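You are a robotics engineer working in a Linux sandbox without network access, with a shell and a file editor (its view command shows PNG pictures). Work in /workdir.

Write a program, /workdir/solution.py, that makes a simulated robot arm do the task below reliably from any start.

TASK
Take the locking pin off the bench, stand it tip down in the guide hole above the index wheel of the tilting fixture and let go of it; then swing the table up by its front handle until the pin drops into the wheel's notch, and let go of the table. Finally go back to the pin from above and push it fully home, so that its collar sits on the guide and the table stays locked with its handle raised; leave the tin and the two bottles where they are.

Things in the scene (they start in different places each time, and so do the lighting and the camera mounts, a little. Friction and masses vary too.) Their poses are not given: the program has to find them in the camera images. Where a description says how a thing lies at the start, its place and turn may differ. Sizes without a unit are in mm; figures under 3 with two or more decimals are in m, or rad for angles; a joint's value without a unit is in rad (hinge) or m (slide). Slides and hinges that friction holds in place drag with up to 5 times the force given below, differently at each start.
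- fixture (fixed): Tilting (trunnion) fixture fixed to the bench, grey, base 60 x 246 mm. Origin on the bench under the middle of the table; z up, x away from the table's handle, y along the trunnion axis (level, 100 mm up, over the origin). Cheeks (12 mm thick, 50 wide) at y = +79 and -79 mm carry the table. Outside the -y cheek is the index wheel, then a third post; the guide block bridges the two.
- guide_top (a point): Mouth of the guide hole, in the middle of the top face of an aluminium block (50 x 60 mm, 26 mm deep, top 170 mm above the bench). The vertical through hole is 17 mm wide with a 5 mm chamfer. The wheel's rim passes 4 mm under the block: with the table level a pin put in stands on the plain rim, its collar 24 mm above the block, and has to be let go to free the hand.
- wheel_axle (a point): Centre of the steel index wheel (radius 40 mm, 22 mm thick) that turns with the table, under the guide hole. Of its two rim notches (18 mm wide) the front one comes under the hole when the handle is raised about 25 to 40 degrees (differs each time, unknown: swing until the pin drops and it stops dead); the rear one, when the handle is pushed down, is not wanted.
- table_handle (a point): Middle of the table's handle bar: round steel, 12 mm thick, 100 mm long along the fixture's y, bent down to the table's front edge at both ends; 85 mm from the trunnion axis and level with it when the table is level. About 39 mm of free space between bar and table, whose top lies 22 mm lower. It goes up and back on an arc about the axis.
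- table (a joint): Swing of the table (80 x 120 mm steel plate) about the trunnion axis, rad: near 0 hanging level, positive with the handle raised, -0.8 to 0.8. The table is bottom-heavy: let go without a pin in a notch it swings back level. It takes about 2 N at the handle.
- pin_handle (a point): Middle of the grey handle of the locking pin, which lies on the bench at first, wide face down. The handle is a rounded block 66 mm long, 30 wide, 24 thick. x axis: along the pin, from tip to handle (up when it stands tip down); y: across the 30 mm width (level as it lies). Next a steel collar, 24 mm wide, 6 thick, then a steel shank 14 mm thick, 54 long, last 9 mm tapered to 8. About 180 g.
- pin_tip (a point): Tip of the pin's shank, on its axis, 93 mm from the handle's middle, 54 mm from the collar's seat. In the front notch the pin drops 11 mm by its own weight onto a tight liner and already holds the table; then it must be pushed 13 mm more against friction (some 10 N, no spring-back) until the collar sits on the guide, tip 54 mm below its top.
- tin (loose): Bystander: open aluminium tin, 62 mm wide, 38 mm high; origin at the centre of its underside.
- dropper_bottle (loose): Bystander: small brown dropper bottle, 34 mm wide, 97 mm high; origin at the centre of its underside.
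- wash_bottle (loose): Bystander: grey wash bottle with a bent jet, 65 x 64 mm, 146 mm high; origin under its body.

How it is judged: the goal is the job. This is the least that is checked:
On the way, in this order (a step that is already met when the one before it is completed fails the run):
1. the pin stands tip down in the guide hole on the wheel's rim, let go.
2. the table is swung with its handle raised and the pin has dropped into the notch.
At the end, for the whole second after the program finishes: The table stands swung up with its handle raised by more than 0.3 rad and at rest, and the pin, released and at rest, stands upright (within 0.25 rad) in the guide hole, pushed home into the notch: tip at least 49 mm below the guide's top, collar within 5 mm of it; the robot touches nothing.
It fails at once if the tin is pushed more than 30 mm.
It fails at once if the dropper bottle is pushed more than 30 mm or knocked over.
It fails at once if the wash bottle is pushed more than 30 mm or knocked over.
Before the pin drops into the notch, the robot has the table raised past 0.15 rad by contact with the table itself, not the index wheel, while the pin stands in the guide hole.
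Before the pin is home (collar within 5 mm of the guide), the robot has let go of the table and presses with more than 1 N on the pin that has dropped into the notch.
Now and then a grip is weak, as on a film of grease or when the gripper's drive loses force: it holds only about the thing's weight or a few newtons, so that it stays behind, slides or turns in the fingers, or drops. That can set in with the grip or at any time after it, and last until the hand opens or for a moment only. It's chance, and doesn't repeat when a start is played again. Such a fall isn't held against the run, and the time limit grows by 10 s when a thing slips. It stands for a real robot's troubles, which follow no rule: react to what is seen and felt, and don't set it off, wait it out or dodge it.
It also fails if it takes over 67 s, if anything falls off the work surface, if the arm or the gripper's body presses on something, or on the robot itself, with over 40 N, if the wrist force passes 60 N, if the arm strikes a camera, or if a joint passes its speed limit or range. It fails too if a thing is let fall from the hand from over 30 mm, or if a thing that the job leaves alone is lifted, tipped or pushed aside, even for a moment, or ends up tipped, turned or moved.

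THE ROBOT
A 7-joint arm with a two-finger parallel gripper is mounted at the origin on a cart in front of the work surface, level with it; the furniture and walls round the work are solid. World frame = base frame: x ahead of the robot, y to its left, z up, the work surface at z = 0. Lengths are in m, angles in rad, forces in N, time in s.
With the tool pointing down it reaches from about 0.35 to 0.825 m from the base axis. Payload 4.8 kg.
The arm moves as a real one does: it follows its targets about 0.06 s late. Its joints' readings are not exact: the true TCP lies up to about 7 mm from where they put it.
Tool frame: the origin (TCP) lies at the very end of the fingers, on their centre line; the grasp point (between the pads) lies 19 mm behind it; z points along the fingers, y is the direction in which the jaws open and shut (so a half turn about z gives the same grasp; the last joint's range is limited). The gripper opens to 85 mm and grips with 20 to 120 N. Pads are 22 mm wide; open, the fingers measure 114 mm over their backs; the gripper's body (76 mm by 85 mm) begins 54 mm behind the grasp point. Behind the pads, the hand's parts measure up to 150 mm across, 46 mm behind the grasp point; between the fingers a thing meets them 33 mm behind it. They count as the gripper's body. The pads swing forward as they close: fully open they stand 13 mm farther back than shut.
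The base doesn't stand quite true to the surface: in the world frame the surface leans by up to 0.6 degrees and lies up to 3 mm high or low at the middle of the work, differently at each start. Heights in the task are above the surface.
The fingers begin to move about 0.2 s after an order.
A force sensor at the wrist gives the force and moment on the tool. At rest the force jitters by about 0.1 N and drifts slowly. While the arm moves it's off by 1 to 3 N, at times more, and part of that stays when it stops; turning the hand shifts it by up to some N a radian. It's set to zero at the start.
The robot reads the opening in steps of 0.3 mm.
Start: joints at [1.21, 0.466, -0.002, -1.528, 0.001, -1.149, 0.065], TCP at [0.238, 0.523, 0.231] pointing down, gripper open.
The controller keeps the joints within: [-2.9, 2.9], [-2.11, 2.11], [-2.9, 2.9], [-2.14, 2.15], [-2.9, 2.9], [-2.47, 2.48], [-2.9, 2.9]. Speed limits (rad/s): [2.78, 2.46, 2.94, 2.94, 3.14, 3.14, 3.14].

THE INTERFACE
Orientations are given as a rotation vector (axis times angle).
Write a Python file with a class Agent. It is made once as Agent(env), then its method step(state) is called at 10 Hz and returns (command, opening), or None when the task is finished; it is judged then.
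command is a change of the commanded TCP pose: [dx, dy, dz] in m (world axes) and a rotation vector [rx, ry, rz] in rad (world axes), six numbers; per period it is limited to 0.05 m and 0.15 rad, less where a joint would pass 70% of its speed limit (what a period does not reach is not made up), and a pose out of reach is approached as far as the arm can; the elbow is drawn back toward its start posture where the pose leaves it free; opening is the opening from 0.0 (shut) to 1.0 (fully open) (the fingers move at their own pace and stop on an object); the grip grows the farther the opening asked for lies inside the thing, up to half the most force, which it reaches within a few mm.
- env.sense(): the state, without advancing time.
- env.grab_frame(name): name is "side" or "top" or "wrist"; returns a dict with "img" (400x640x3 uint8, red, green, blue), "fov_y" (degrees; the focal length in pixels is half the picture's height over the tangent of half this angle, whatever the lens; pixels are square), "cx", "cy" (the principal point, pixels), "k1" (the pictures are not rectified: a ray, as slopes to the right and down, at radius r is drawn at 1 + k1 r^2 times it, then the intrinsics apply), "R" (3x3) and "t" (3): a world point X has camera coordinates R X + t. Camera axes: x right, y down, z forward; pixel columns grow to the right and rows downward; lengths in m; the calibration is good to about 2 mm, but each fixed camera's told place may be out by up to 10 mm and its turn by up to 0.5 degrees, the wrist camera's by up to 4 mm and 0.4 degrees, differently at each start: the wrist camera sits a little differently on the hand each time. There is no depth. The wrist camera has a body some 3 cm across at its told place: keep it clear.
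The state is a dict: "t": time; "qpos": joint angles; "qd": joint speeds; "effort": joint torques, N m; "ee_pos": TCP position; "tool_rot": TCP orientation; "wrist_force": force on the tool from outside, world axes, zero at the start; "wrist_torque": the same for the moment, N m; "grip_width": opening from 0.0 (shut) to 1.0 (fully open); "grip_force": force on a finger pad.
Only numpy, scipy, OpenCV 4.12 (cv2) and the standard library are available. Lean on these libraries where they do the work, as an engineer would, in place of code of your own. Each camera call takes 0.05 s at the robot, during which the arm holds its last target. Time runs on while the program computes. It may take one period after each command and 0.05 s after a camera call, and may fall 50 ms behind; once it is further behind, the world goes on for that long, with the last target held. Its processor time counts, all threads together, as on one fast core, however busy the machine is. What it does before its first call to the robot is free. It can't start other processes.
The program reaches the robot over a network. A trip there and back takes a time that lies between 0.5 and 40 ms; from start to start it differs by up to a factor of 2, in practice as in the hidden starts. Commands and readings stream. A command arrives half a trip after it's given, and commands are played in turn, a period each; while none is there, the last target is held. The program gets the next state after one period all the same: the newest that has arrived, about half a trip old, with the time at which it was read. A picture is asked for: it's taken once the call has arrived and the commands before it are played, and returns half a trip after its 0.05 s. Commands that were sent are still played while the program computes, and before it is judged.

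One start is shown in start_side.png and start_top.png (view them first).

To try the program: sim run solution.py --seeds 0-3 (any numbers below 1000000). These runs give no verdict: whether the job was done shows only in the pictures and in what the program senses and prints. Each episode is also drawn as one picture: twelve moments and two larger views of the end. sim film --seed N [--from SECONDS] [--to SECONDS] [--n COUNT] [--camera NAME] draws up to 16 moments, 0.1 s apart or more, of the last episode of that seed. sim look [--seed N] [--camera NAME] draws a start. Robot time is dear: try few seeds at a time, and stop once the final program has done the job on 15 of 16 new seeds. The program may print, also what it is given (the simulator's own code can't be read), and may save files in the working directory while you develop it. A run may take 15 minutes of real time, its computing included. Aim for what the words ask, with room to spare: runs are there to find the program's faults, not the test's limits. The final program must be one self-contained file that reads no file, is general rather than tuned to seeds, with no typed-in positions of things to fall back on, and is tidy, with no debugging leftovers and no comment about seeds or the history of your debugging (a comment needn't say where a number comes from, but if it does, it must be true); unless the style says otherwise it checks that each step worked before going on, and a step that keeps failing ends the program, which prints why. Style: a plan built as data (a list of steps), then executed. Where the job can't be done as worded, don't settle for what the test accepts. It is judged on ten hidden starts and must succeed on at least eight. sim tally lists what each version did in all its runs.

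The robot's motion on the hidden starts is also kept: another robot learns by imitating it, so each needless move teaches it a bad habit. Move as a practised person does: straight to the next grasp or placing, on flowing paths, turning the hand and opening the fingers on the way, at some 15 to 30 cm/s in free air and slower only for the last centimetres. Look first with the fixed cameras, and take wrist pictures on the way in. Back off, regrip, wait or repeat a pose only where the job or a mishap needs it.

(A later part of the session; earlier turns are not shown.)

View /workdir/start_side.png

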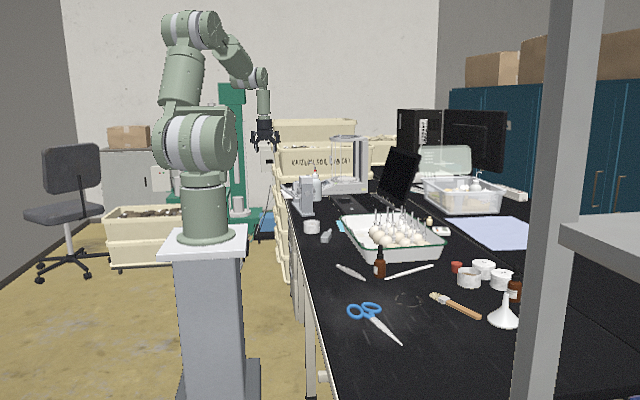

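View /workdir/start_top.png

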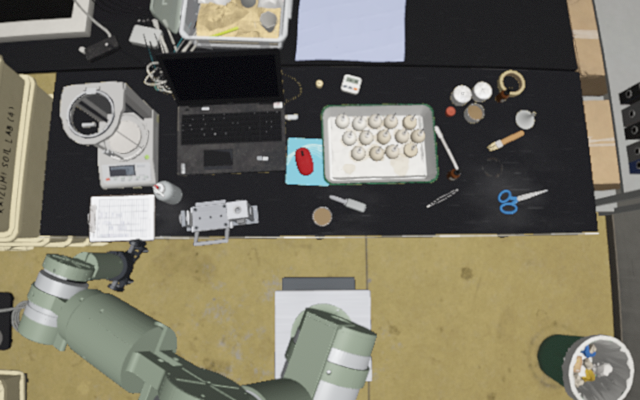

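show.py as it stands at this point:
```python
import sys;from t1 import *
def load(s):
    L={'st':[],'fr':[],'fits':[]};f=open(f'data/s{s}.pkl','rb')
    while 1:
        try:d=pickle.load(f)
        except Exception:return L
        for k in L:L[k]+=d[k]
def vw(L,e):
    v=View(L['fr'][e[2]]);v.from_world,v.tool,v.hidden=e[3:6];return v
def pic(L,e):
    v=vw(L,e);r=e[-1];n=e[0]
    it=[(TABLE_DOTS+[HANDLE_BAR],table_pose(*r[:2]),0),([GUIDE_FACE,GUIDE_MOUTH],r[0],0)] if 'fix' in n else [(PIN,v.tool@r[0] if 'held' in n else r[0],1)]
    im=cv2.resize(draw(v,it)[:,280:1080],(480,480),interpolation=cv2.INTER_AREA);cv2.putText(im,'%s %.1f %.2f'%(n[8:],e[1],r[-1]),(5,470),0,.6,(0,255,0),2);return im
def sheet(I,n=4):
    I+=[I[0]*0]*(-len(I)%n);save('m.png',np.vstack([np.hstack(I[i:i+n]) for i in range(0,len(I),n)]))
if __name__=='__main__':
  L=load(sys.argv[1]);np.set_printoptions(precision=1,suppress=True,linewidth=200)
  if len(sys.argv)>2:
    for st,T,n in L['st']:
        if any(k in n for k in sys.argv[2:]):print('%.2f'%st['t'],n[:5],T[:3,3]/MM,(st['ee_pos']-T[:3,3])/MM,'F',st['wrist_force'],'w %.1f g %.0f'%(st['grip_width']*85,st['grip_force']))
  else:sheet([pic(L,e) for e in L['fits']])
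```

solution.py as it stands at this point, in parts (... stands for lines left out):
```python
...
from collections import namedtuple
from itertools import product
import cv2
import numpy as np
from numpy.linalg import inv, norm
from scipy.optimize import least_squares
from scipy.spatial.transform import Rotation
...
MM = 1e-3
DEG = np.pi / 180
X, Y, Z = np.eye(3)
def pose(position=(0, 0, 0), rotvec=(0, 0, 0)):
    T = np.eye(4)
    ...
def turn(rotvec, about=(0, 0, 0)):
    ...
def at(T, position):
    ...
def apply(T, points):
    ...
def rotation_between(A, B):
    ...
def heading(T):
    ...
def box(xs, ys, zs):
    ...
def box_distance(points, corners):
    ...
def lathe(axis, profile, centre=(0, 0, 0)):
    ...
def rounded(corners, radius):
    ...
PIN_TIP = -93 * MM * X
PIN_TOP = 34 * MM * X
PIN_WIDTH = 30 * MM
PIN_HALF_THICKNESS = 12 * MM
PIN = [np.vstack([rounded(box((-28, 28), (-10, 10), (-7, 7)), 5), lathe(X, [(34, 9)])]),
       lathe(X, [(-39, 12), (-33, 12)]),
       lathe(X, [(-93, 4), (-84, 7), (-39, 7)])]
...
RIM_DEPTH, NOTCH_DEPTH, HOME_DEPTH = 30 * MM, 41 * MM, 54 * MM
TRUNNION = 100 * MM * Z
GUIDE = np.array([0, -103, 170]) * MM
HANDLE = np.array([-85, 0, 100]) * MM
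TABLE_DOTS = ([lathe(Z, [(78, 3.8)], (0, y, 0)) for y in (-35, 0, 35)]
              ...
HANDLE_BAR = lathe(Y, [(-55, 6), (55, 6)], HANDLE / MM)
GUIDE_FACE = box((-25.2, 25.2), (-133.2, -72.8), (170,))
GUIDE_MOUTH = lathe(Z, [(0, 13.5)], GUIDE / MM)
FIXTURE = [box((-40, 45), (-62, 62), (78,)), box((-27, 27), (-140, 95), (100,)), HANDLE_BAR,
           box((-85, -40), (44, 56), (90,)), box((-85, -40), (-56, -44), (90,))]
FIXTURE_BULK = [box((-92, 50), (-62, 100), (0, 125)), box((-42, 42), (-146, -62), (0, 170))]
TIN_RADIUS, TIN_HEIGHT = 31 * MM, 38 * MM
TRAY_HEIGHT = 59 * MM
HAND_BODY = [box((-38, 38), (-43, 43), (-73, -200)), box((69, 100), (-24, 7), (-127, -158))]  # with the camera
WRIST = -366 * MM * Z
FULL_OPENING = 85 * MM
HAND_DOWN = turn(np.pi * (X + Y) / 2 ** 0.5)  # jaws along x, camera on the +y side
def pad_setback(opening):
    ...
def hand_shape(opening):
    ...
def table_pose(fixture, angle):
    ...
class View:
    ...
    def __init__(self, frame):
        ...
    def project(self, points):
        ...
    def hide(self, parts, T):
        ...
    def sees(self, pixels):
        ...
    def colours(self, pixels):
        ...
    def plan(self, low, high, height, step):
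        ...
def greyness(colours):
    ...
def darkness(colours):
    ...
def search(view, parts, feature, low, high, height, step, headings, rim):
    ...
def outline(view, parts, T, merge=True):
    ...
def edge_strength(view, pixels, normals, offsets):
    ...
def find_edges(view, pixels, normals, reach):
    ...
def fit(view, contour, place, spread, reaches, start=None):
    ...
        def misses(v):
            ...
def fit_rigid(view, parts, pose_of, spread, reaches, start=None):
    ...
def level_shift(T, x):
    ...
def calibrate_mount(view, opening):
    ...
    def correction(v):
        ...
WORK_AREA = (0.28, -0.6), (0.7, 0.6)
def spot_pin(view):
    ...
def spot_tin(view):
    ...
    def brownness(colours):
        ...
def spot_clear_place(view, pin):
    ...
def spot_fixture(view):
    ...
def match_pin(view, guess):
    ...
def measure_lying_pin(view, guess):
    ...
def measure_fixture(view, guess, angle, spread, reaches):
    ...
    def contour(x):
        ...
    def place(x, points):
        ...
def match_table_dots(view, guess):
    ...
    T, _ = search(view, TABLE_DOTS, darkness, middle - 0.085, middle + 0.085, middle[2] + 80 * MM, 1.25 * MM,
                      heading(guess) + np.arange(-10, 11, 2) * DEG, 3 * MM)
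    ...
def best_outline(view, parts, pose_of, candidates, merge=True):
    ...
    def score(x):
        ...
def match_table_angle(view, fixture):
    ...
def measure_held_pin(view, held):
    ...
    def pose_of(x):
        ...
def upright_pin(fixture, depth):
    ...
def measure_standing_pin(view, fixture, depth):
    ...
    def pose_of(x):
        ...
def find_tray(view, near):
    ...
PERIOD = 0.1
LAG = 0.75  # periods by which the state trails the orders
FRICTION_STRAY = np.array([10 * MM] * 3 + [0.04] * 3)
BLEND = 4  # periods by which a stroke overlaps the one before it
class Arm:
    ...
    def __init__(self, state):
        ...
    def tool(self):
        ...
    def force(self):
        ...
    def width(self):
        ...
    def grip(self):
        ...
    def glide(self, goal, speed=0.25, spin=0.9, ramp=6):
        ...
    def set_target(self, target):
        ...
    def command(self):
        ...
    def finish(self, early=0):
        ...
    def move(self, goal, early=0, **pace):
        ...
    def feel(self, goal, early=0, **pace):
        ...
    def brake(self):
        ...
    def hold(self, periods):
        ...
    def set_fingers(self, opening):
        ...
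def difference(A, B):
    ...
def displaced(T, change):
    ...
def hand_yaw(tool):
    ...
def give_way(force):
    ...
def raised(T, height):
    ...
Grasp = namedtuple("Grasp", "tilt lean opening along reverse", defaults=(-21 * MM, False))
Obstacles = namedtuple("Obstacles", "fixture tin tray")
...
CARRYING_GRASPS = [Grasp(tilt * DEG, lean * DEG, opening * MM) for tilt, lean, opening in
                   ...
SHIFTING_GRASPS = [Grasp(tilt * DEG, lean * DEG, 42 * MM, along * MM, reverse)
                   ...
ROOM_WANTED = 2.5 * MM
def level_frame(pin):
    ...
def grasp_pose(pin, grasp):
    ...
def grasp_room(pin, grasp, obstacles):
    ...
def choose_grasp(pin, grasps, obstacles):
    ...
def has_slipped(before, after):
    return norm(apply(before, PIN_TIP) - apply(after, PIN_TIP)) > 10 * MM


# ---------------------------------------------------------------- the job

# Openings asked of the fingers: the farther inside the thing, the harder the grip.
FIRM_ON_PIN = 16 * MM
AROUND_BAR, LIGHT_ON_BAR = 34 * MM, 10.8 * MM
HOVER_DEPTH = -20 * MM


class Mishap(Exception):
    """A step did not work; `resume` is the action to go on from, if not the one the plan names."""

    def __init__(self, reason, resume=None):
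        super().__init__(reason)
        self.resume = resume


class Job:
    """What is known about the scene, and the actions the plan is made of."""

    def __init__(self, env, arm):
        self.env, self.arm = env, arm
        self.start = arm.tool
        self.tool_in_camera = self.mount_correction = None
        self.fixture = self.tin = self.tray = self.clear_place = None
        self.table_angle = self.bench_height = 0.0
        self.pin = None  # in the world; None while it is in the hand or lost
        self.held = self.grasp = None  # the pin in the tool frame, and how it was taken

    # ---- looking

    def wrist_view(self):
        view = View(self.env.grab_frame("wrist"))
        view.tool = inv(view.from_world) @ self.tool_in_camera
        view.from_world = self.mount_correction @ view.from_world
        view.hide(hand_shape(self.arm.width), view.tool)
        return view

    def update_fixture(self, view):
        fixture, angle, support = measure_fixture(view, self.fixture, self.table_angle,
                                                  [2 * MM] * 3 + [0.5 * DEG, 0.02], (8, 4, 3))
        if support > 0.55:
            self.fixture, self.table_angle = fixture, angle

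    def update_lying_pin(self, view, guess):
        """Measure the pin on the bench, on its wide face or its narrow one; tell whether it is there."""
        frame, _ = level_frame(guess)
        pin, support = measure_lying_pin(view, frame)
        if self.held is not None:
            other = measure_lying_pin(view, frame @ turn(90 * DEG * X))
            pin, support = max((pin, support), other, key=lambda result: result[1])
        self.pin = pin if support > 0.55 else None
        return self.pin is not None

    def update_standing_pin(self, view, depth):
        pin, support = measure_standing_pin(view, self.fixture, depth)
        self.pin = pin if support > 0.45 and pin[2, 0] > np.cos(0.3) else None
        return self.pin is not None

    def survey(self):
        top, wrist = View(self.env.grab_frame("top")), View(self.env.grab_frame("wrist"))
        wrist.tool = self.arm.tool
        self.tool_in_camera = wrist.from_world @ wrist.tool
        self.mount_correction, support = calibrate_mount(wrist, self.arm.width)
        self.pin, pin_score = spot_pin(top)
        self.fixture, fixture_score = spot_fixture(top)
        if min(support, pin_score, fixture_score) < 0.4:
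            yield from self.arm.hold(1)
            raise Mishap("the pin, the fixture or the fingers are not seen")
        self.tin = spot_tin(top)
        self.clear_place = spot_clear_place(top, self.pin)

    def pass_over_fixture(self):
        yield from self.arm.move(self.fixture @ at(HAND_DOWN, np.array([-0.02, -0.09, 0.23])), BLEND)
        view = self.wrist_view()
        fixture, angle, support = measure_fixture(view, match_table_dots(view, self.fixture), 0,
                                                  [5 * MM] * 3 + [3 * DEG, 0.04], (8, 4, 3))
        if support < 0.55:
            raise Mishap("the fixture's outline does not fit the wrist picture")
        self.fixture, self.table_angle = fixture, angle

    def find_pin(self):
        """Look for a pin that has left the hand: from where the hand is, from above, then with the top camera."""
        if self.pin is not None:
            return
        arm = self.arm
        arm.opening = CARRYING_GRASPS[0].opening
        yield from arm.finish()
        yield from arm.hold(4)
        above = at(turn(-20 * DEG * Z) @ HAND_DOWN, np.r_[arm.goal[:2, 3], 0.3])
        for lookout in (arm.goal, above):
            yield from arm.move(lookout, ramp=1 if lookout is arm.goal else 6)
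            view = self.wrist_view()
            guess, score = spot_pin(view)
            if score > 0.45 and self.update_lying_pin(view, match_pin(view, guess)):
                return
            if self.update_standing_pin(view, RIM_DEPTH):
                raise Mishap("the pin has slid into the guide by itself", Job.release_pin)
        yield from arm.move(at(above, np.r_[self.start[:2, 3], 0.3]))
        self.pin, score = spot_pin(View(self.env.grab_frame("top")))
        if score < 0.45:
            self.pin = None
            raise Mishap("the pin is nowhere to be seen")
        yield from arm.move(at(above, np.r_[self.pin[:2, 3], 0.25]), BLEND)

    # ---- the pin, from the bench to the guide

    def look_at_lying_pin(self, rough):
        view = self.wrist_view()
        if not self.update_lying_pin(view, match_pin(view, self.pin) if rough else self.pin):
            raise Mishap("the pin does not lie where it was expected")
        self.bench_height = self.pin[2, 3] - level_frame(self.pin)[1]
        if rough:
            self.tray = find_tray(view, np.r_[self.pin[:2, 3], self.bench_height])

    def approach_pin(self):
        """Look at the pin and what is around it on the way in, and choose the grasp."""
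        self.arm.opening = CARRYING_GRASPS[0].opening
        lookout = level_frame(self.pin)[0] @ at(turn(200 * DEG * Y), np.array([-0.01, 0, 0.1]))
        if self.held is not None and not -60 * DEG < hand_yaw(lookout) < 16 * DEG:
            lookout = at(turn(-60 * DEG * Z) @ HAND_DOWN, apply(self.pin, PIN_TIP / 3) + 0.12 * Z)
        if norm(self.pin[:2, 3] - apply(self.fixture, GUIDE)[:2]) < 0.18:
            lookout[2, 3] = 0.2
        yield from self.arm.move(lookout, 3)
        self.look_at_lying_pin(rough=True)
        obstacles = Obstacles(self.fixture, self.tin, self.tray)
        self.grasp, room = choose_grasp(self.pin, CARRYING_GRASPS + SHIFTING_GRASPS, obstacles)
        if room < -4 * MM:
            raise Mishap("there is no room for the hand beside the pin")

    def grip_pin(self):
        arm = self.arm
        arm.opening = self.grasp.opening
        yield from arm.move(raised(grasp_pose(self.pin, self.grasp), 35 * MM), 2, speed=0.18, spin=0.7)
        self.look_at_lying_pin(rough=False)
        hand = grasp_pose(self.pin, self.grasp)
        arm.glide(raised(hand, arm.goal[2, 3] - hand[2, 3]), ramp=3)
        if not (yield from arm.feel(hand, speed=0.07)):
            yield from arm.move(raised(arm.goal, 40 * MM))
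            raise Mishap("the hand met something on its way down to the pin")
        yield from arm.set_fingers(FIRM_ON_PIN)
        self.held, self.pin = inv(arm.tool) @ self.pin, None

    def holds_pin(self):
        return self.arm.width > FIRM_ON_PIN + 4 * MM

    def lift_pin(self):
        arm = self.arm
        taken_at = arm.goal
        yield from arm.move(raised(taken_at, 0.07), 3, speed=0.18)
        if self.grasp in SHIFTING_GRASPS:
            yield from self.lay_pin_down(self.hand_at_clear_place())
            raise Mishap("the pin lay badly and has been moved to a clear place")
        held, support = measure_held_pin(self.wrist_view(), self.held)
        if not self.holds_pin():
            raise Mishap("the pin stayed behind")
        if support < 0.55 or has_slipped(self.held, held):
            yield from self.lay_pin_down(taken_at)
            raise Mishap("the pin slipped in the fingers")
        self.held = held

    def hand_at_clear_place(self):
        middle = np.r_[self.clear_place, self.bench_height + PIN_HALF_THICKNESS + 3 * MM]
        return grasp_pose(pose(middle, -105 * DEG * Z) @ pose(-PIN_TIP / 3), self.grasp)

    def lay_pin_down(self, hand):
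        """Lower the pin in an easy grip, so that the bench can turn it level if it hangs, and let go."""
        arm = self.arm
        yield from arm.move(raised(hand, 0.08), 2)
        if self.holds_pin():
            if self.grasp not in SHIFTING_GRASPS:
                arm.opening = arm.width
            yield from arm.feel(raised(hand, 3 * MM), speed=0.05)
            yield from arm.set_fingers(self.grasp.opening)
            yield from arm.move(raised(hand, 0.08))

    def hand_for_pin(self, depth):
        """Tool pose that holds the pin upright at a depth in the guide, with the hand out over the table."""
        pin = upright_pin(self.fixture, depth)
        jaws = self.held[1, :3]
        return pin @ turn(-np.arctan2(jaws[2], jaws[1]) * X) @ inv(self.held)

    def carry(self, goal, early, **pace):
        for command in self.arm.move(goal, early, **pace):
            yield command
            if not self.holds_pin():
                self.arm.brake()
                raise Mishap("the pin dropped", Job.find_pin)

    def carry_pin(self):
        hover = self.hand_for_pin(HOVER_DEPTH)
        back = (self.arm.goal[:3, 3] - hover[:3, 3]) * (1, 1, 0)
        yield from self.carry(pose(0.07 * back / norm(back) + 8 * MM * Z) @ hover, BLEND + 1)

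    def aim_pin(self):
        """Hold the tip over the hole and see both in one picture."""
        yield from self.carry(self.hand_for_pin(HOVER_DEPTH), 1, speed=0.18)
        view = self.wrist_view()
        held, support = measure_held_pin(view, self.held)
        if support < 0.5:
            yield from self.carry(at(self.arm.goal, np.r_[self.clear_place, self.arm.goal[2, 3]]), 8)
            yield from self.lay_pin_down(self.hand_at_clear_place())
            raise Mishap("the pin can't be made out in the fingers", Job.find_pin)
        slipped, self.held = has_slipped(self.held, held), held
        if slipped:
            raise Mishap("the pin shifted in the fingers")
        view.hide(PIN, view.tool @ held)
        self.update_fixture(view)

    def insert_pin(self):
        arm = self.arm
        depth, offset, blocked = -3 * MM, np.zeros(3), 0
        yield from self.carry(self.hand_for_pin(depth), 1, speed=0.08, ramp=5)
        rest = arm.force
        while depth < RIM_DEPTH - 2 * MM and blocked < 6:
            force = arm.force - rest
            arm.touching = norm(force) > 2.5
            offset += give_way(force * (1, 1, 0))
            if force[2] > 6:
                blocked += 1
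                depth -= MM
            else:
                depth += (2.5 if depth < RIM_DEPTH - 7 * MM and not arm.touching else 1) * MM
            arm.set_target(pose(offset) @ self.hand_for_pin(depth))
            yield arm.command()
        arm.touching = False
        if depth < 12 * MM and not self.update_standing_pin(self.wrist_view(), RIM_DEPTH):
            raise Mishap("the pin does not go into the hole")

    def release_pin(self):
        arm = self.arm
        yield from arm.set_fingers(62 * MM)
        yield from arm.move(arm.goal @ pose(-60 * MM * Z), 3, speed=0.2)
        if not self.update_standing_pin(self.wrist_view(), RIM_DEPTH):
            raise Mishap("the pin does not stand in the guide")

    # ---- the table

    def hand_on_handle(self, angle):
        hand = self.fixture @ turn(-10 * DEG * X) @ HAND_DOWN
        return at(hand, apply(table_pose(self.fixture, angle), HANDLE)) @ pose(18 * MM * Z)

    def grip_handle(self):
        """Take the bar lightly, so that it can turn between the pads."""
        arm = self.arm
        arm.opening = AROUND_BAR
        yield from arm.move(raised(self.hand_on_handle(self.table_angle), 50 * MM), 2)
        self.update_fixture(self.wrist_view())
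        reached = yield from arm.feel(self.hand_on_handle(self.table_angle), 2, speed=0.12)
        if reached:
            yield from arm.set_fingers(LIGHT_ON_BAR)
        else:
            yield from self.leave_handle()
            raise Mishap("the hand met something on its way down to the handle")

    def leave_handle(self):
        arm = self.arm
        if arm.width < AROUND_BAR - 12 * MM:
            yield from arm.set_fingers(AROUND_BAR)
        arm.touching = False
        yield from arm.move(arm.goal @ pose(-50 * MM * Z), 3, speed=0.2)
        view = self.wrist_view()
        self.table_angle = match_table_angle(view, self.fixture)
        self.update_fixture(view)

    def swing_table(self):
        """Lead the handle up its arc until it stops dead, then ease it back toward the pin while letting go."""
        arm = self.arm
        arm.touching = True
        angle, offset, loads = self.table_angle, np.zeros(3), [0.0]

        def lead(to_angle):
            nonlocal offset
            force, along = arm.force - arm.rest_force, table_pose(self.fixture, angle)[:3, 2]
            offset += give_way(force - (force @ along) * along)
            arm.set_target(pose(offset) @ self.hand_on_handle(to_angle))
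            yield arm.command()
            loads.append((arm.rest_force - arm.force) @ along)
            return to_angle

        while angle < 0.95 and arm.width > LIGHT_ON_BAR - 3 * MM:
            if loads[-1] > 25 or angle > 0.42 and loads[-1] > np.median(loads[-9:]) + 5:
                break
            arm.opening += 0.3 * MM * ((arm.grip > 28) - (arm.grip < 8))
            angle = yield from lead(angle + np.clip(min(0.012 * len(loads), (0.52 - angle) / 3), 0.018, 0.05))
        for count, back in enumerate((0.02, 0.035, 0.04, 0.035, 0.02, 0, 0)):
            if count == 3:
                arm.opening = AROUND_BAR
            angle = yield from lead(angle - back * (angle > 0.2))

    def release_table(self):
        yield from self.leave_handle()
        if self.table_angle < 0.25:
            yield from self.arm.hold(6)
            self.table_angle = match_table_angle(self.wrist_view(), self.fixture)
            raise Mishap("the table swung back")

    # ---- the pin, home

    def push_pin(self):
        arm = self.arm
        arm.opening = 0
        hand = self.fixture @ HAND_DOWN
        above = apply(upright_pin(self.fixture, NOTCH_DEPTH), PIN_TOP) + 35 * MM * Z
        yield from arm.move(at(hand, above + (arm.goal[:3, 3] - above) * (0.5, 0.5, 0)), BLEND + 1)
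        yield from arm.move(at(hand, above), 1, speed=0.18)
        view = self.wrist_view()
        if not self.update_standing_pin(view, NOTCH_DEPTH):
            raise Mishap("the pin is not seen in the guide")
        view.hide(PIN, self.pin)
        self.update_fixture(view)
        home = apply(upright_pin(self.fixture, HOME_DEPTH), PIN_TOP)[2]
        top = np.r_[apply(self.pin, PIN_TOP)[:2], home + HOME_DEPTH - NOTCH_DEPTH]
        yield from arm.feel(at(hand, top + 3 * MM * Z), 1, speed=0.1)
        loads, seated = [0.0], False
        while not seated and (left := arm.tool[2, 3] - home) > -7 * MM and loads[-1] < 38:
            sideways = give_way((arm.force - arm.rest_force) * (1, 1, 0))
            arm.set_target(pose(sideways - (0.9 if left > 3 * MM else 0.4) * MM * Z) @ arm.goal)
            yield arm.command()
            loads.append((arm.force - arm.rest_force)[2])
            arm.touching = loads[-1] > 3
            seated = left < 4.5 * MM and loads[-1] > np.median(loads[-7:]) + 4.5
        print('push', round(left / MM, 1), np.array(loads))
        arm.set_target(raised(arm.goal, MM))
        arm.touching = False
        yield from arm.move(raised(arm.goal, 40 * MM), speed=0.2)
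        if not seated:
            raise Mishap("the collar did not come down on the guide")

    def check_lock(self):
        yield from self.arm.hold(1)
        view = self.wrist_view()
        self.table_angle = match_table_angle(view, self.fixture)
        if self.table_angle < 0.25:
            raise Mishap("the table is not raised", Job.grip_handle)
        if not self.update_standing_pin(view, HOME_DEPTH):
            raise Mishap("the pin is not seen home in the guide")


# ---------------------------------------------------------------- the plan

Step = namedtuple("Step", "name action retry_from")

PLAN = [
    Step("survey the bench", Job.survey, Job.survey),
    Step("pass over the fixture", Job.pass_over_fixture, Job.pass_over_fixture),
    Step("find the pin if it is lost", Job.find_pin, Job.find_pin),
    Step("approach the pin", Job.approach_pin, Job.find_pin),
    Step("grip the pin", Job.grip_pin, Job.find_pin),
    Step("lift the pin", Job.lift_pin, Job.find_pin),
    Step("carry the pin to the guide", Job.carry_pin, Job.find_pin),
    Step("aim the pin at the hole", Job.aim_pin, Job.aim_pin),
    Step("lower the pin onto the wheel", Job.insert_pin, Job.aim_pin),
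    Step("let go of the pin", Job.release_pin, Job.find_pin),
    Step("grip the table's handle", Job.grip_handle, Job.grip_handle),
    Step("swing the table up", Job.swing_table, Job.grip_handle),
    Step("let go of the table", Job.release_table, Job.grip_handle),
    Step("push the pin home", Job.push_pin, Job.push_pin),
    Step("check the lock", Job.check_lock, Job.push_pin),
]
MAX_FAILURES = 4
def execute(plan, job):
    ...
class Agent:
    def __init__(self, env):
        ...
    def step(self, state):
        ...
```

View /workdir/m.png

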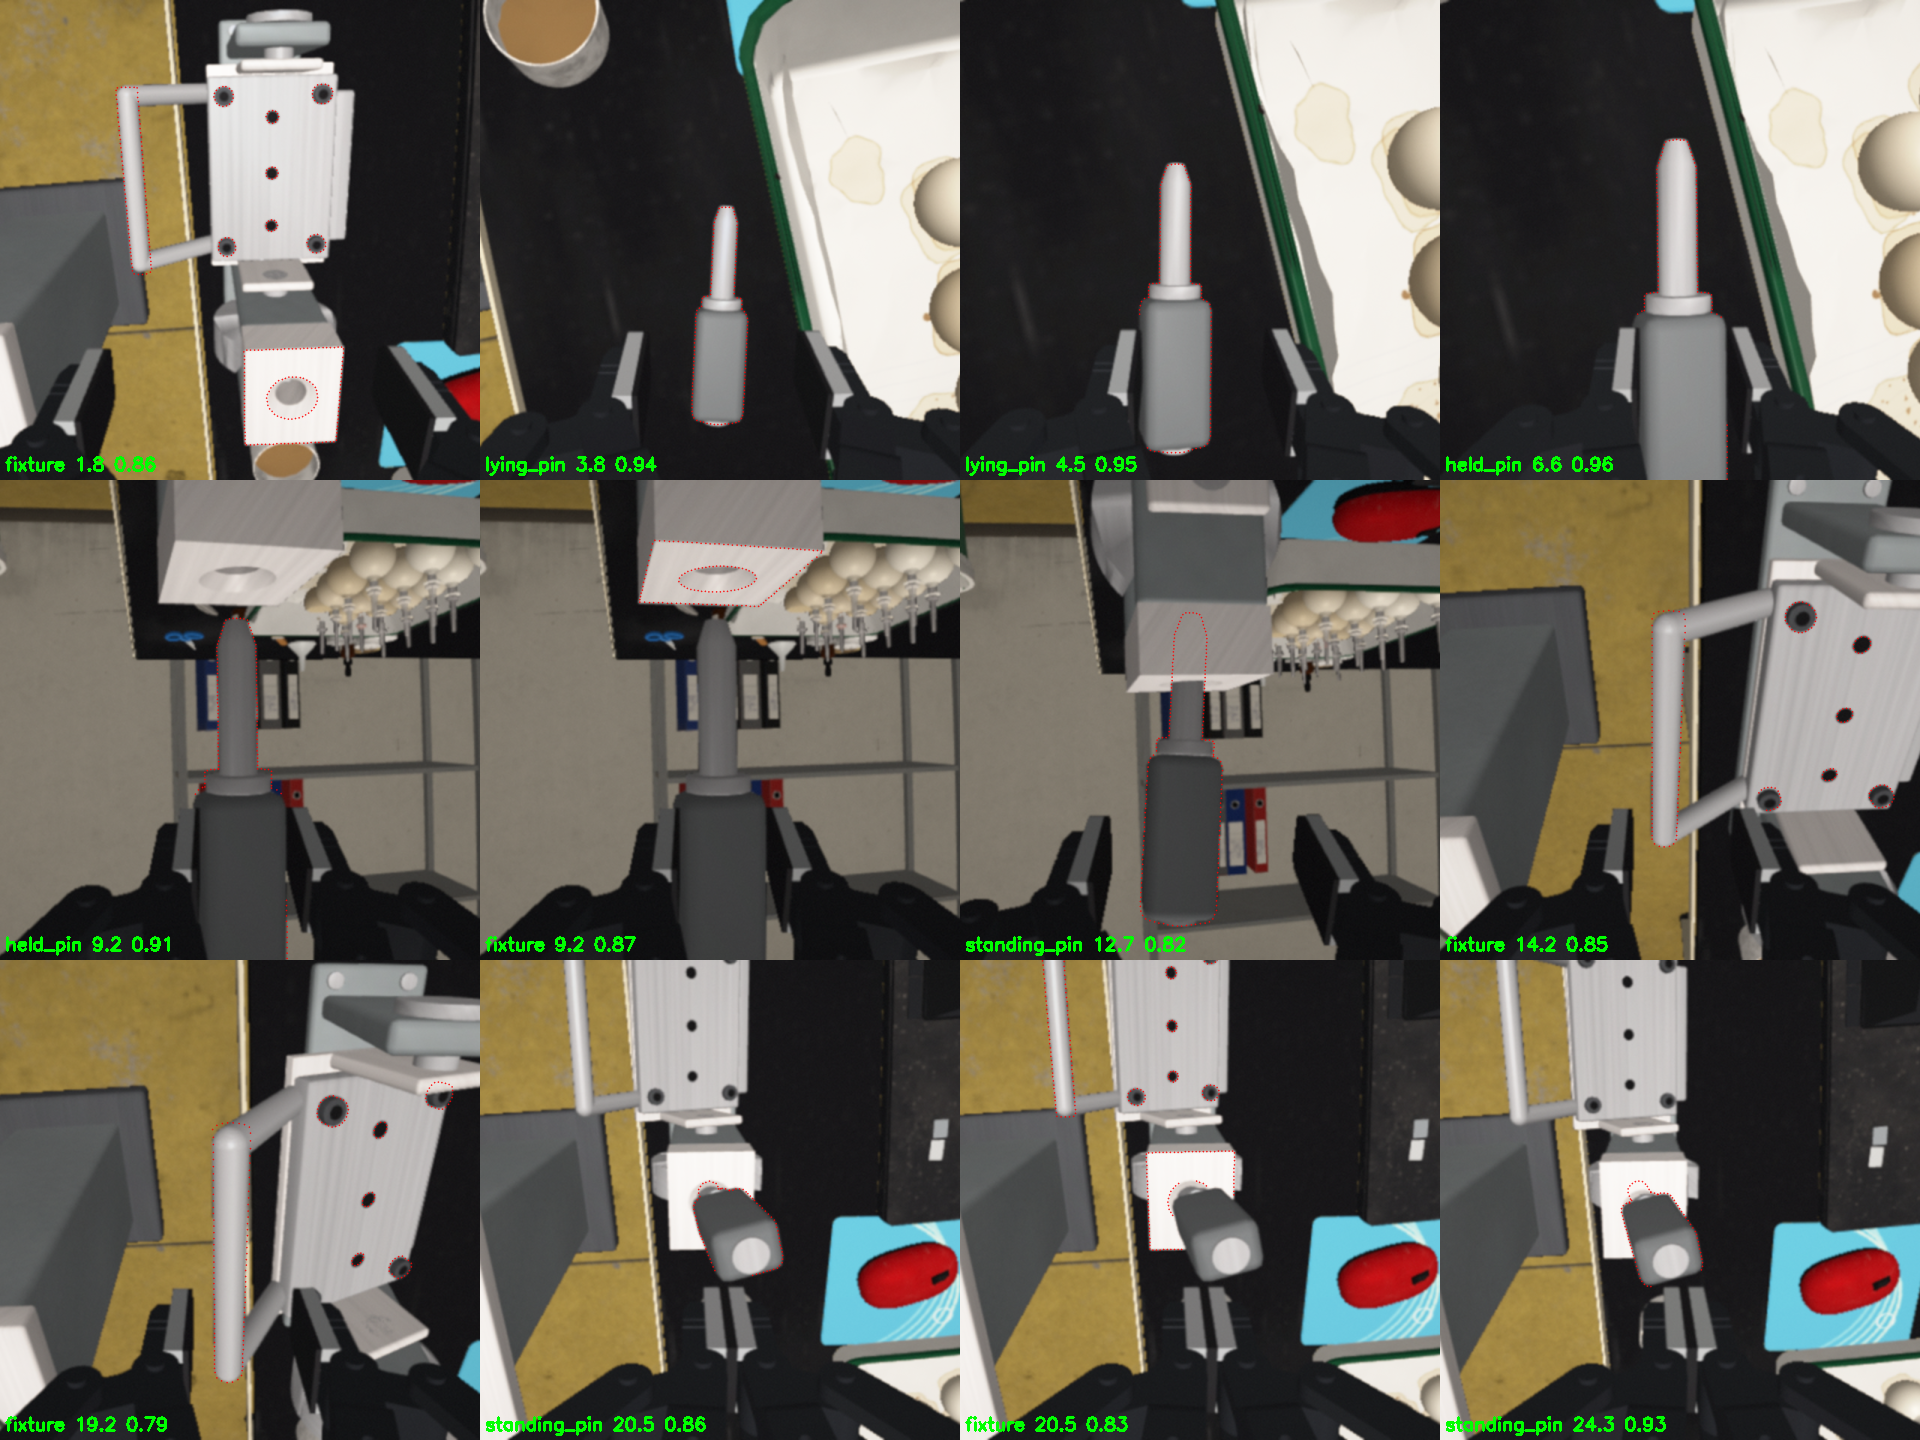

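```bash
cd /workdir; for s in 1 3 2; do python3 show.py $s "grip the pin" lift | sed -n 8,28p; echo; done; python3 show.py 0 "grip the" lift carry aim | tail -n +16; python3 -c "
from show import *
np.set_printoptions(precision=2)
for st,T,n in load(0)['st'][75:125:3]:print(st['t'],n,st['qpos'])"
```

```text
4.82 grip  [ 422.6 -219.9   36.1] [-5.7  3.   8.8] F [-1.2 -0.9 -2. ] w 49.9 g 0
4.97 grip  [ 423.3 -218.7   33.6] [-5.3  0.7  1.1] F [-1.5 -1.3 -0.8] w 49.9 g 0
5.08 grip  [ 423.6 -218.1   30.5] [ 0.  -1.5  4.8] F [-1.4 -0.6 -1.2] w 49.9 g 0
5.17 grip  [ 423.6 -218.1   25.6] [ 4.6 -2.5 10.1] F [-0.7 -1.1 -0.4] w 49.9 g 0
5.28 grip  [ 423.6 -218.1   19.6] [ 7.  -5.  14.9] F [-0.2 -1.4 -0.6] w 49.9 g 0
5.38 grip  [ 423.6 -218.1   13.7] [ 5.3 -4.7 15.4] F [-0.9 -1.5 -1.3] w 49.9 g 0
5.47 grip  [ 423.6 -218.1    8.8] [ 1.  -0.4 10.3] F [-0.9 -1.  -0.9] w 49.9 g 0
5.58 grip  [ 423.6 -218.1    5.7] [-1.8  3.4  3.4] F [ 0.1 -0.4 -1.5] w 49.9 g 0
5.67 grip  [ 423.6 -218.1    4.2] [-2.8  3.6 -1.1] F [-0.8 -0.7 -1.7] w 49.9 g 0
5.78 grip  [ 423.6 -218.1    3.9] [-1.8  1.8 -1.7] F [-0.9 -0.7 -1.2] w 49.9 g 0
5.88 grip  [ 423.6 -218.1    3.9] [-0.6  0.5 -0.7] F [-0.8 -1.1 -1.1] w 49.9 g 0
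5.97 grip  [ 423.6 -218.1    3.9] [ 0.1 -0.1  1. ] F [-1.4 -1.  -1.1] w 49.9 g 0
6.08 grip  [ 423.6 -218.1    3.9] [ 0.6 -0.6  2.2] F [-0.7 -1.2 -0.6] w 49.9 g 0
6.17 grip  [ 423.6 -218.1    3.9] [ 0.8 -0.8  2. ] F [-0.8 -0.9 -1.1] w 36.7 g 0
6.28 grip  [ 423.6 -218.1    3.9] [ 0.8 -0.7  1.9] F [-7.1 -4.3 46.2] w 28.8 g 58
6.38 lift  [ 423.6 -218.1    4.8] [ 0.8 -0.7  0.9] F [ -8.3 -10.4  60. ] w 28.8 g 60

4.60 grip  [ 405.  -152.5   35.1] [-1.8 -3.   9.8] F [-0.7  0.6 -0.2] w 49.9 g 0
4.76 grip  [ 405.6 -151.5   32.6] [-4.1 -0.8  1.6] F [-0.6  0.1 -0.4] w 49.9 g 0
4.86 grip  [ 405.9 -151.2   29.2] [-0.9 -0.5  4.9] F [-0.1  0.4 -0.2] w 49.9 g 0
4.96 grip  [ 405.9 -151.2   23.9] [1.7 0.2 9.7] F [-0.2  0.1  0.1] w 49.9 g 0
5.06 grip  [ 405.9 -151.2   17.5] [ 2.9 -1.  14.2] F [ 0.2 -0.2  0.7] w 49.9 g 0
5.16 grip  [ 405.9 -151.2   11.1] [ 2.5 -2.  14.8] F [ 0.4 -0.7  0.9] w 49.9 g 0
5.26 grip  [ 405.9 -151.2    5.9] [ 0.3 -0.7 10.3] F [ 0.8 -1.1  0.6] w 49.9 g 0
5.36 grip  [ 405.9 -151.2    2.5] [-2.2  1.7  3.8] F [0.4 0.2 0.4] w 49.9 g 0
5.46 grip  [ 405.9 -151.2    1. ] [-3.1  2.8 -0.4] F [-0.3  0.2 -0.2] w 49.9 g 0
5.56 grip  [ 405.9 -151.2    0.6] [-1.8  1.9 -1. ] F [ 0.3 -0.3 -0.1] w 49.9 g 0
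5.66 grip  [ 405.9 -151.2    0.6] [ 0.1  0.9 -0.1] F [-0.2 -0.1  0.4] w 49.9 g 0
5.76 grip  [ 405.9 -151.2    0.6] [1.8 0.2 1.6] F [-0.  -0.   0.7] w 49.9 g 0
5.86 grip  [ 405.9 -151.2    0.6] [ 2.6 -0.   2.5] F [ 0.1 -0.1  0.4] w 49.9 g 0
5.96 grip  [ 405.9 -151.2    0.6] [ 1.2 -0.6  1.9] F [-0.1 -0.   0.1] w 36.7 g 0
6.06 grip  [ 405.9 -151.2    0.6] [ 0.8 -0.7  1.8] F [-5.3 -4.6 45.1] w 28.8 g 59
6.16 lift  [ 405.9 -151.2    1.6] [ 0.8 -0.7  0.8] F [-6.8 -9.3 56.3] w 28.8 g 60

4.72 grip  [ 416.4 -215.8   35.7] [-1.4 -0.9  9.8] F [ 0.1 -1.   0.5] w 49.9 g 0
4.87 grip  [ 416.6 -215.    33.1] [-3.2 -0.4  1.8] F [-0.5 -0.4 -0.5] w 49.9 g 0
4.97 grip  [ 416.8 -214.7   29.6] [-0.1 -0.3  4.8] F [-0.7 -0.7 -0.3] w 49.9 g 0
5.07 grip  [ 416.8 -214.7   24.2] [1.9 0.8 9.5] F [-0.2 -0.3 -0.3] w 49.9 g 0
5.17 grip  [ 416.8 -214.7   17.7] [ 2.8 -0.4 14.2] F [-0.4 -0.6  0. ] w 49.9 g 0
5.27 grip  [ 416.8 -214.7   11.1] [ 2.8 -2.  15.6] F [ 0.2 -0.5  0.7] w 49.9 g 0
5.37 grip  [ 416.8 -214.7    5.7] [ 1.3 -0.9 11.4] F [-0.3  0.  -0.5] w 49.9 g 0
5.47 grip  [ 416.8 -214.7    2.2] [-0.8  2.   4.4] F [-0.5 -0.4 -0.6] w 49.9 g 0
5.57 grip  [ 416.8 -214.7    0.6] [-1.9  3.5 -0.4] F [-0.6  0.4 -0.5] w 49.9 g 0
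5.67 grip  [ 416.8 -214.7    0.3] [-1.9  2.3 -1.5] F [-0.2 -0.5 -0.7] w 49.9 g 0
5.77 grip  [ 416.8 -214.7    0.3] [-0.8  0.7 -0.6] F [-0.1 -0.8  0.3] w 49.9 g 0
5.87 grip  [ 416.8 -214.7    0.3] [ 0.4 -0.4  1.2] F [-0.4 -1.1 -0. ] w 49.9 g 0
5.97 grip  [ 416.8 -214.7    0.3] [ 1.1 -1.   2.3] F [-0.4 -0.3  0.1] w 49.9 g 0
6.07 grip  [ 416.8 -214.7    0.3] [ 0.9 -0.9  2. ] F [-0.4 -0.3  0.1] w 36.7 g 0
6.17 grip  [ 416.8 -214.7    0.3] [ 0.8 -0.7  1.9] F [-6.3 -3.9 45.7] w 28.8 g 58
6.27 lift  [ 416.8 -214.7    1.2] [ 0.8 -0.7  1. ] F [-8.1 -8.3 58.3] w 28.8 g 60
6.37 lift  [ 416.8 -214.7    5.2] [ 0.6 -0.9 -3.9] F [ 1.2 -1.9  6.8] w 28.5 g 63
6.47 lift  [ 416.8 -214.7   14. ] [ -0.5   0.5 -13. ] F [ 0.1  0.1 -0.6] w 29.8 g 4
6.57 lift  [ 416.8 -214.7   27.5] [ -1.2   0.7 -23.1] F [ 0.8 -0.7 -1.7] w 29.8 g 3
6.67 lift  [ 416.8 -214.7   43.1] [ -1.    1.7 -27.1] F [-1.5 -0.7 -1.9] w 29.8 g 2
6.77 lift  [ 416.8 -214.7   56.6] [  0.6  -0.1 -22.9] F [ 1.4  0.4 -0.5] w 20.6 g 0

5.37 grip  [ 460.7 -170.4   11.2] [-0.7  0.5  3.2] F [-1.2  0.2  1.1] w 42.0 g 0
5.47 grip  [ 460.7 -170.4   10.8] [-0.1  0.1  2. ] F [-1.3  0.1  1.1] w 42.0 g 0
5.57 grip  [ 460.7 -170.4   10.8] [ 0.4 -0.2  1.5] F [-1.2 -0.1  1.4] w 42.0 g 0
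5.67 grip  [ 460.7 -170.4   10.8] [ 0.6 -0.2  1.5] F [-1.   0.1  1.4] w 42.0 g 0
5.77 grip  [ 460.7 -170.4   10.8] [ 0.5 -0.1  1.2] F [-0.9 -0.   1.2] w 42.0 g 0
5.87 grip  [ 460.7 -170.4   10.8] [ 0.4 -0.1  0.8] F [-9.8 -3.  50.2] w 30.1 g 59
5.97 lift  [ 460.7 -170.4   11.8] [ 0.4 -0.1 -0.2] F [-9.1 -0.4 57. ] w 29.8 g 57
6.07 lift  [ 460.7 -170.4   15.8] [ 0.4 -0.1 -4.2] F [-9.2 -0.  56.9] w 29.8 g 57
6.17 lift  [ 460.7 -170.4   24.5] [  0.4  -0.1 -12.9] F [-9.1  0.9 45.1] w 29.8 g 57
6.27 lift  [ 460.7 -170.4   38. ] [ -0.1   1.2 -23.9] F [-1.8  0.  -1.4] w 29.3 g 57
6.37 lift  [ 460.7 -170.4   53.7] [ -3.7   2.9 -30.7] F [-1.8 -0.1 -1.9] w 29.3 g 57
6.47 lift  [ 460.7 -170.4   67.2] [ -5.4   2.5 -27.4] F [-2.2 -0.7 -1.1] w 29.3 g 57
6.57 carry [ 460.5 -169.5   76.5] [ -2.8   0.9 -16.8] F [-2.7 -0.9 -0.6] w 29.3 g 57
6.72 carry [ 459.7 -165.6   82.9] [ 5.8 -7.  -4.3] F [ 0.2 -0.8  0.6] w 29.3 g 57
6.82 carry [ 458.  -157.3   89.1] [  5.9 -13.5  -8.6] F [-1.2 -0.9 -1. ] w 29.3 g 57
6.92 carry [ 455.3 -144.4   97.3] [  6.6 -21.6 -16. ] F [-1.5 -1.2 -0.6] w 29.3 g 57
7.02 carry [ 452.1 -128.6  107.3] [  5.3 -27.  -21.8] F [-1.3 -1.1 -1.5] w 29.3 g 57
7.12 carry [ 448.7 -111.8  117.9] [  4.5 -28.5 -20.5] F [-2.1  0.8 -1.1] w 29.3 g 57
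7.22 carry [445.3 -95.1 128.5] [  7.  -27.9 -13.9] F [-1.9  1.7 -1.4] w 29.3 g 57
7.32 carry [441.8 -78.4 139.1] [ 10.2 -28.9 -11.7] F [-0.7  1.2 -1.5] w 29.3 g 57
7.42 carry [438.4 -61.7 149.7] [ 10.7 -32.3 -16. ] F [-1.8  0.6 -1.1] w 29.3 g 57
7.52 carry [435.  -44.9 160.2] [  7.9 -36.6 -24.2] F [-1.  -0.2 -2.8] w 29.3 g 57
7.62 carry [431.6 -28.2 170.8] [  1.4 -40.5 -31.7] F [-2.6 -0.6 -4.5] w 29.3 g 57
7.72 carry [428.1 -11.5 181.4] [ -0.2 -41.8 -31.9] F [-2.4 -0.5 -4.5] w 29.3 g 57
7.82 carry [424.7   5.2 192. ] [  3.5 -38.3 -26.6] F [-0.8  0.6 -3.7] w 29.3 g 57
7.92 carry [421.3  21.9 202.6] [  5.7 -33.9 -24.7] F [-1.7  2.  -2.2] w 29.3 g 57
8.02 carry [417.9  38.7 213.2] [  5.2 -33.2 -25.8] F [-2.2 -1.7 -5.3] w 29.3 g 57
8.12 carry [414.4  55.4 223.8] [  4.7 -34.9 -25.3] F [-2.4 -0.6 -4.7] w 29.3 g 57
8.22 carry [411.   72.1 234.4] [  5.6 -37.2 -21.3] F [-2.4 -1.4 -4.2] w 29.3 g 57
8.32 carry [407.6  88.8 244.9] [  6.2 -36.3 -19.4] F [-1.9 -3.  -4.5] w 29.3 g 57
8.42 aim t [404.2 105.6 254.8] [  6.1 -33.9 -19.5] F [-2.3 -2.5 -4.5] w 29.3 g 57
8.52 aim t [400.7 122.4 262.6] [  6.1 -32.8 -17.8] F [-2.6 -1.2 -5.4] w 29.3 g 57
8.62 aim t [397.3 139.3 266.9] [  6.3 -33.  -13.6] F [-1.4 -4.3 -6.4] w 29.3 g 57
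8.72 aim t [393.8 156.4 267.7] [  6.4 -33.6  -8.8] F [-1.6 -3.5 -4.3] w 29.3 g 57
8.82 aim t [390.5 172.6 266.5] [  6.1 -33.1  -4.8] F [-1.7 -3.1 -7. ] w 29.3 g 57
8.92 aim t [387.7 185.8 265. ] [  5.3 -29.3  -2.4] F [-2.4 -3.4 -5. ] w 29.3 g 57
9.02 aim t [386.  194.4 264. ] [  3.9 -21.8  -2. ] F [-2.1 -3.5 -5.1] w 29.3 g 57
9.12 aim t [385.2 198.3 263.5] [  2.  -12.4  -2.8] F [-2.6 -3.4 -5.1] w 29.3 g 57
12.68 grip  [377.9 251.6 234.3] [  3.9 -20.7  -7.6] F [-2.2 -3.6 -4.1] w 61.9 g 0
12.82 grip  [375.9 256.7 233.9] [  5.2 -12.4  -3.4] F [-1.8 -3.6 -4.1] w 61.9 g 0
12.93 grip  [372.6 259.5 230.1] [  6.4 -10.3   1.1] F [-1.9 -4.  -4.2] w 61.9 g 0
13.03 grip  [367.9 262.4 223.7] [ 8.  -8.9  4. ] F [-1.7 -5.1 -3.7] w 48.9 g 0
13.12 grip  [362.1 265.8 215.8] [ 9.3 -5.6  3.1] F [-2.2 -2.7 -3.8] w 34.7 g 0
13.22 grip  [355.9 269.5 207.5] [11.  -4.9  6.8] F [-2.  -2.7 -4. ] w 33.9 g 0
13.32 grip  [349.8 273.1 199.2] [11.6 -6.2 12.1] F [-1.  -3.  -3.3] w 33.9 g 0
13.43 grip  [343.6 276.8 190.9] [11.8 -6.6 15.2] F [-1.4 -1.2 -1.9] w 33.9 g 0
13.53 grip  [337.5 280.4 182.6] [12.  -6.4 15.2] F [-2.5 -0.8 -3.3] w 33.9 g 0
13.62 grip  [331.3 284.1 174.3] [11.8 -6.7 13.4] F [-2.9 -1.  -3.6] w 33.9 g 0
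13.72 grip  [325.2 287.7 166. ] [11.6 -7.4 11.8] F [-3.  -0.7 -2.7] w 33.9 g 0
13.82 grip  [319.  291.4 157.7] [11.6 -7.6 11.6] F [-3.  -1.3 -2.5] w 33.9 g 0
13.93 grip  [313.2 294.8 149.9] [11.4 -7.1 12. ] F [-2.4 -1.5 -1.5] w 33.9 g 0
14.03 grip  [308.5 297.6 143.5] [10.2 -6.1 11.3] F [-3.  -1.  -1.2] w 33.9 g 0
14.12 grip  [305.4 299.5 139.3] [ 7.6 -5.3  9. ] F [-1.9 -0.2 -0.8] w 33.9 g 0
14.22 grip  [304.  300.3 136.7] [ 4.5 -4.6  6.4] F [-1.7 -0.2 -1.1] w 33.9 g 0
14.38 grip  [303.7 300.5 133.2] [ 2.5 -3.6  5.8] F [-1.4 -1.   0.2] w 33.9 g 0
14.47 grip  [303.8 300.4 126.5] [ 1.4 -1.4  7.3] F [-1.8  0.1 -0.5] w 33.9 g 0
14.57 grip  [303.8 300.3 116.3] [ 0.1 -2.4 12.1] F [-1.8 -0.4 -0.3] w 33.9 g 0
14.68 grip  [303.9 300.2 104.4] [ 0.  -2.8 16.2] F [-1.8 -0.1 -0.4] w 33.9 g 0
14.78 grip  [304.  300.1  94.1] [ 0.1 -2.9 15.2] F [-1.5 -0.3  0.8] w 33.9 g 0
14.88 grip  [304.1 300.1  87.5] [-0.7 -4.   9.1] F [-1.9 -0.9 -1.7] w 33.9 g 0
14.97 grip  [304.1 300.1  84.4] [-1.3 -5.4  1.9] F [-2.3  0.1 -1.2] w 33.9 g 0
15.07 grip  [304.1 300.1  83.7] [-0.9 -5.1 -2. ] F [-2.1 -0.1 -0.9] w 33.9 g 0
15.18 grip  [304.1 300.1  83.7] [ 0.  -3.6 -2.5] F [-1.9  0.  -0.7] w 33.9 g 0
15.28 grip  [304.1 300.1  83.7] [ 0.4 -2.4 -1.8] F [-1.7 -0.2 -0.9] w 20.6 g 0
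8.1167 carry the pin to the guide [ 1.3   0.86 -0.89 -1.89 -0.06 -0.87 -0.99]
8.4167 aim the pin at the hole [ 1.38  0.98 -0.85 -1.73 -0.16 -1.16 -0.88]
8.7167 aim the pin at the hole [ 1.4   1.09 -0.76 -1.58 -0.25 -1.42 -0.84]
9.0167 aim the pin at the hole [ 1.41  1.1  -0.68 -1.47 -0.28 -1.56 -0.8 ]
9.375 lower the pin onto the wheel [ 1.39  1.1  -0.62 -1.43 -0.3  -1.62 -0.77]
9.675 lower the pin onto the wheel [ 1.37  1.08 -0.58 -1.43 -0.33 -1.63 -0.73]
9.975 lower the pin onto the wheel [ 1.35  1.08 -0.54 -1.45 -0.35 -1.63 -0.7 ]
10.275 lower the pin onto the wheel [ 1.34  1.08 -0.5  -1.45 -0.36 -1.63 -0.67]
10.575 lower the pin onto the wheel [ 1.32  1.07 -0.47 -1.46 -0.38 -1.63 -0.65]
10.875 lower the pin onto the wheel [ 1.31  1.07 -0.44 -1.47 -0.39 -1.63 -0.62]
11.175 lower the pin onto the wheel [ 1.3   1.06 -0.42 -1.47 -0.41 -1.63 -0.6 ]
11.475 lower the pin onto the wheel [ 1.29  1.05 -0.4  -1.48 -0.42 -1.63 -0.59]
11.775 let go of the pin [ 1.28  1.05 -0.38 -1.48 -0.43 -1.64 -0.58]
12.075 let go of the pin [ 1.27  1.04 -0.36 -1.49 -0.44 -1.64 -0.57]
12.375 let go of the pin [ 1.26  1.03 -0.35 -1.49 -0.45 -1.65 -0.56]
12.675 grip the table's handle [ 1.26  1.03 -0.31 -1.41 -0.45 -1.73 -0.56]
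13.025 grip the table's handle [ 1.26  1.03 -0.28 -1.35 -0.44 -1.78 -0.56]
```

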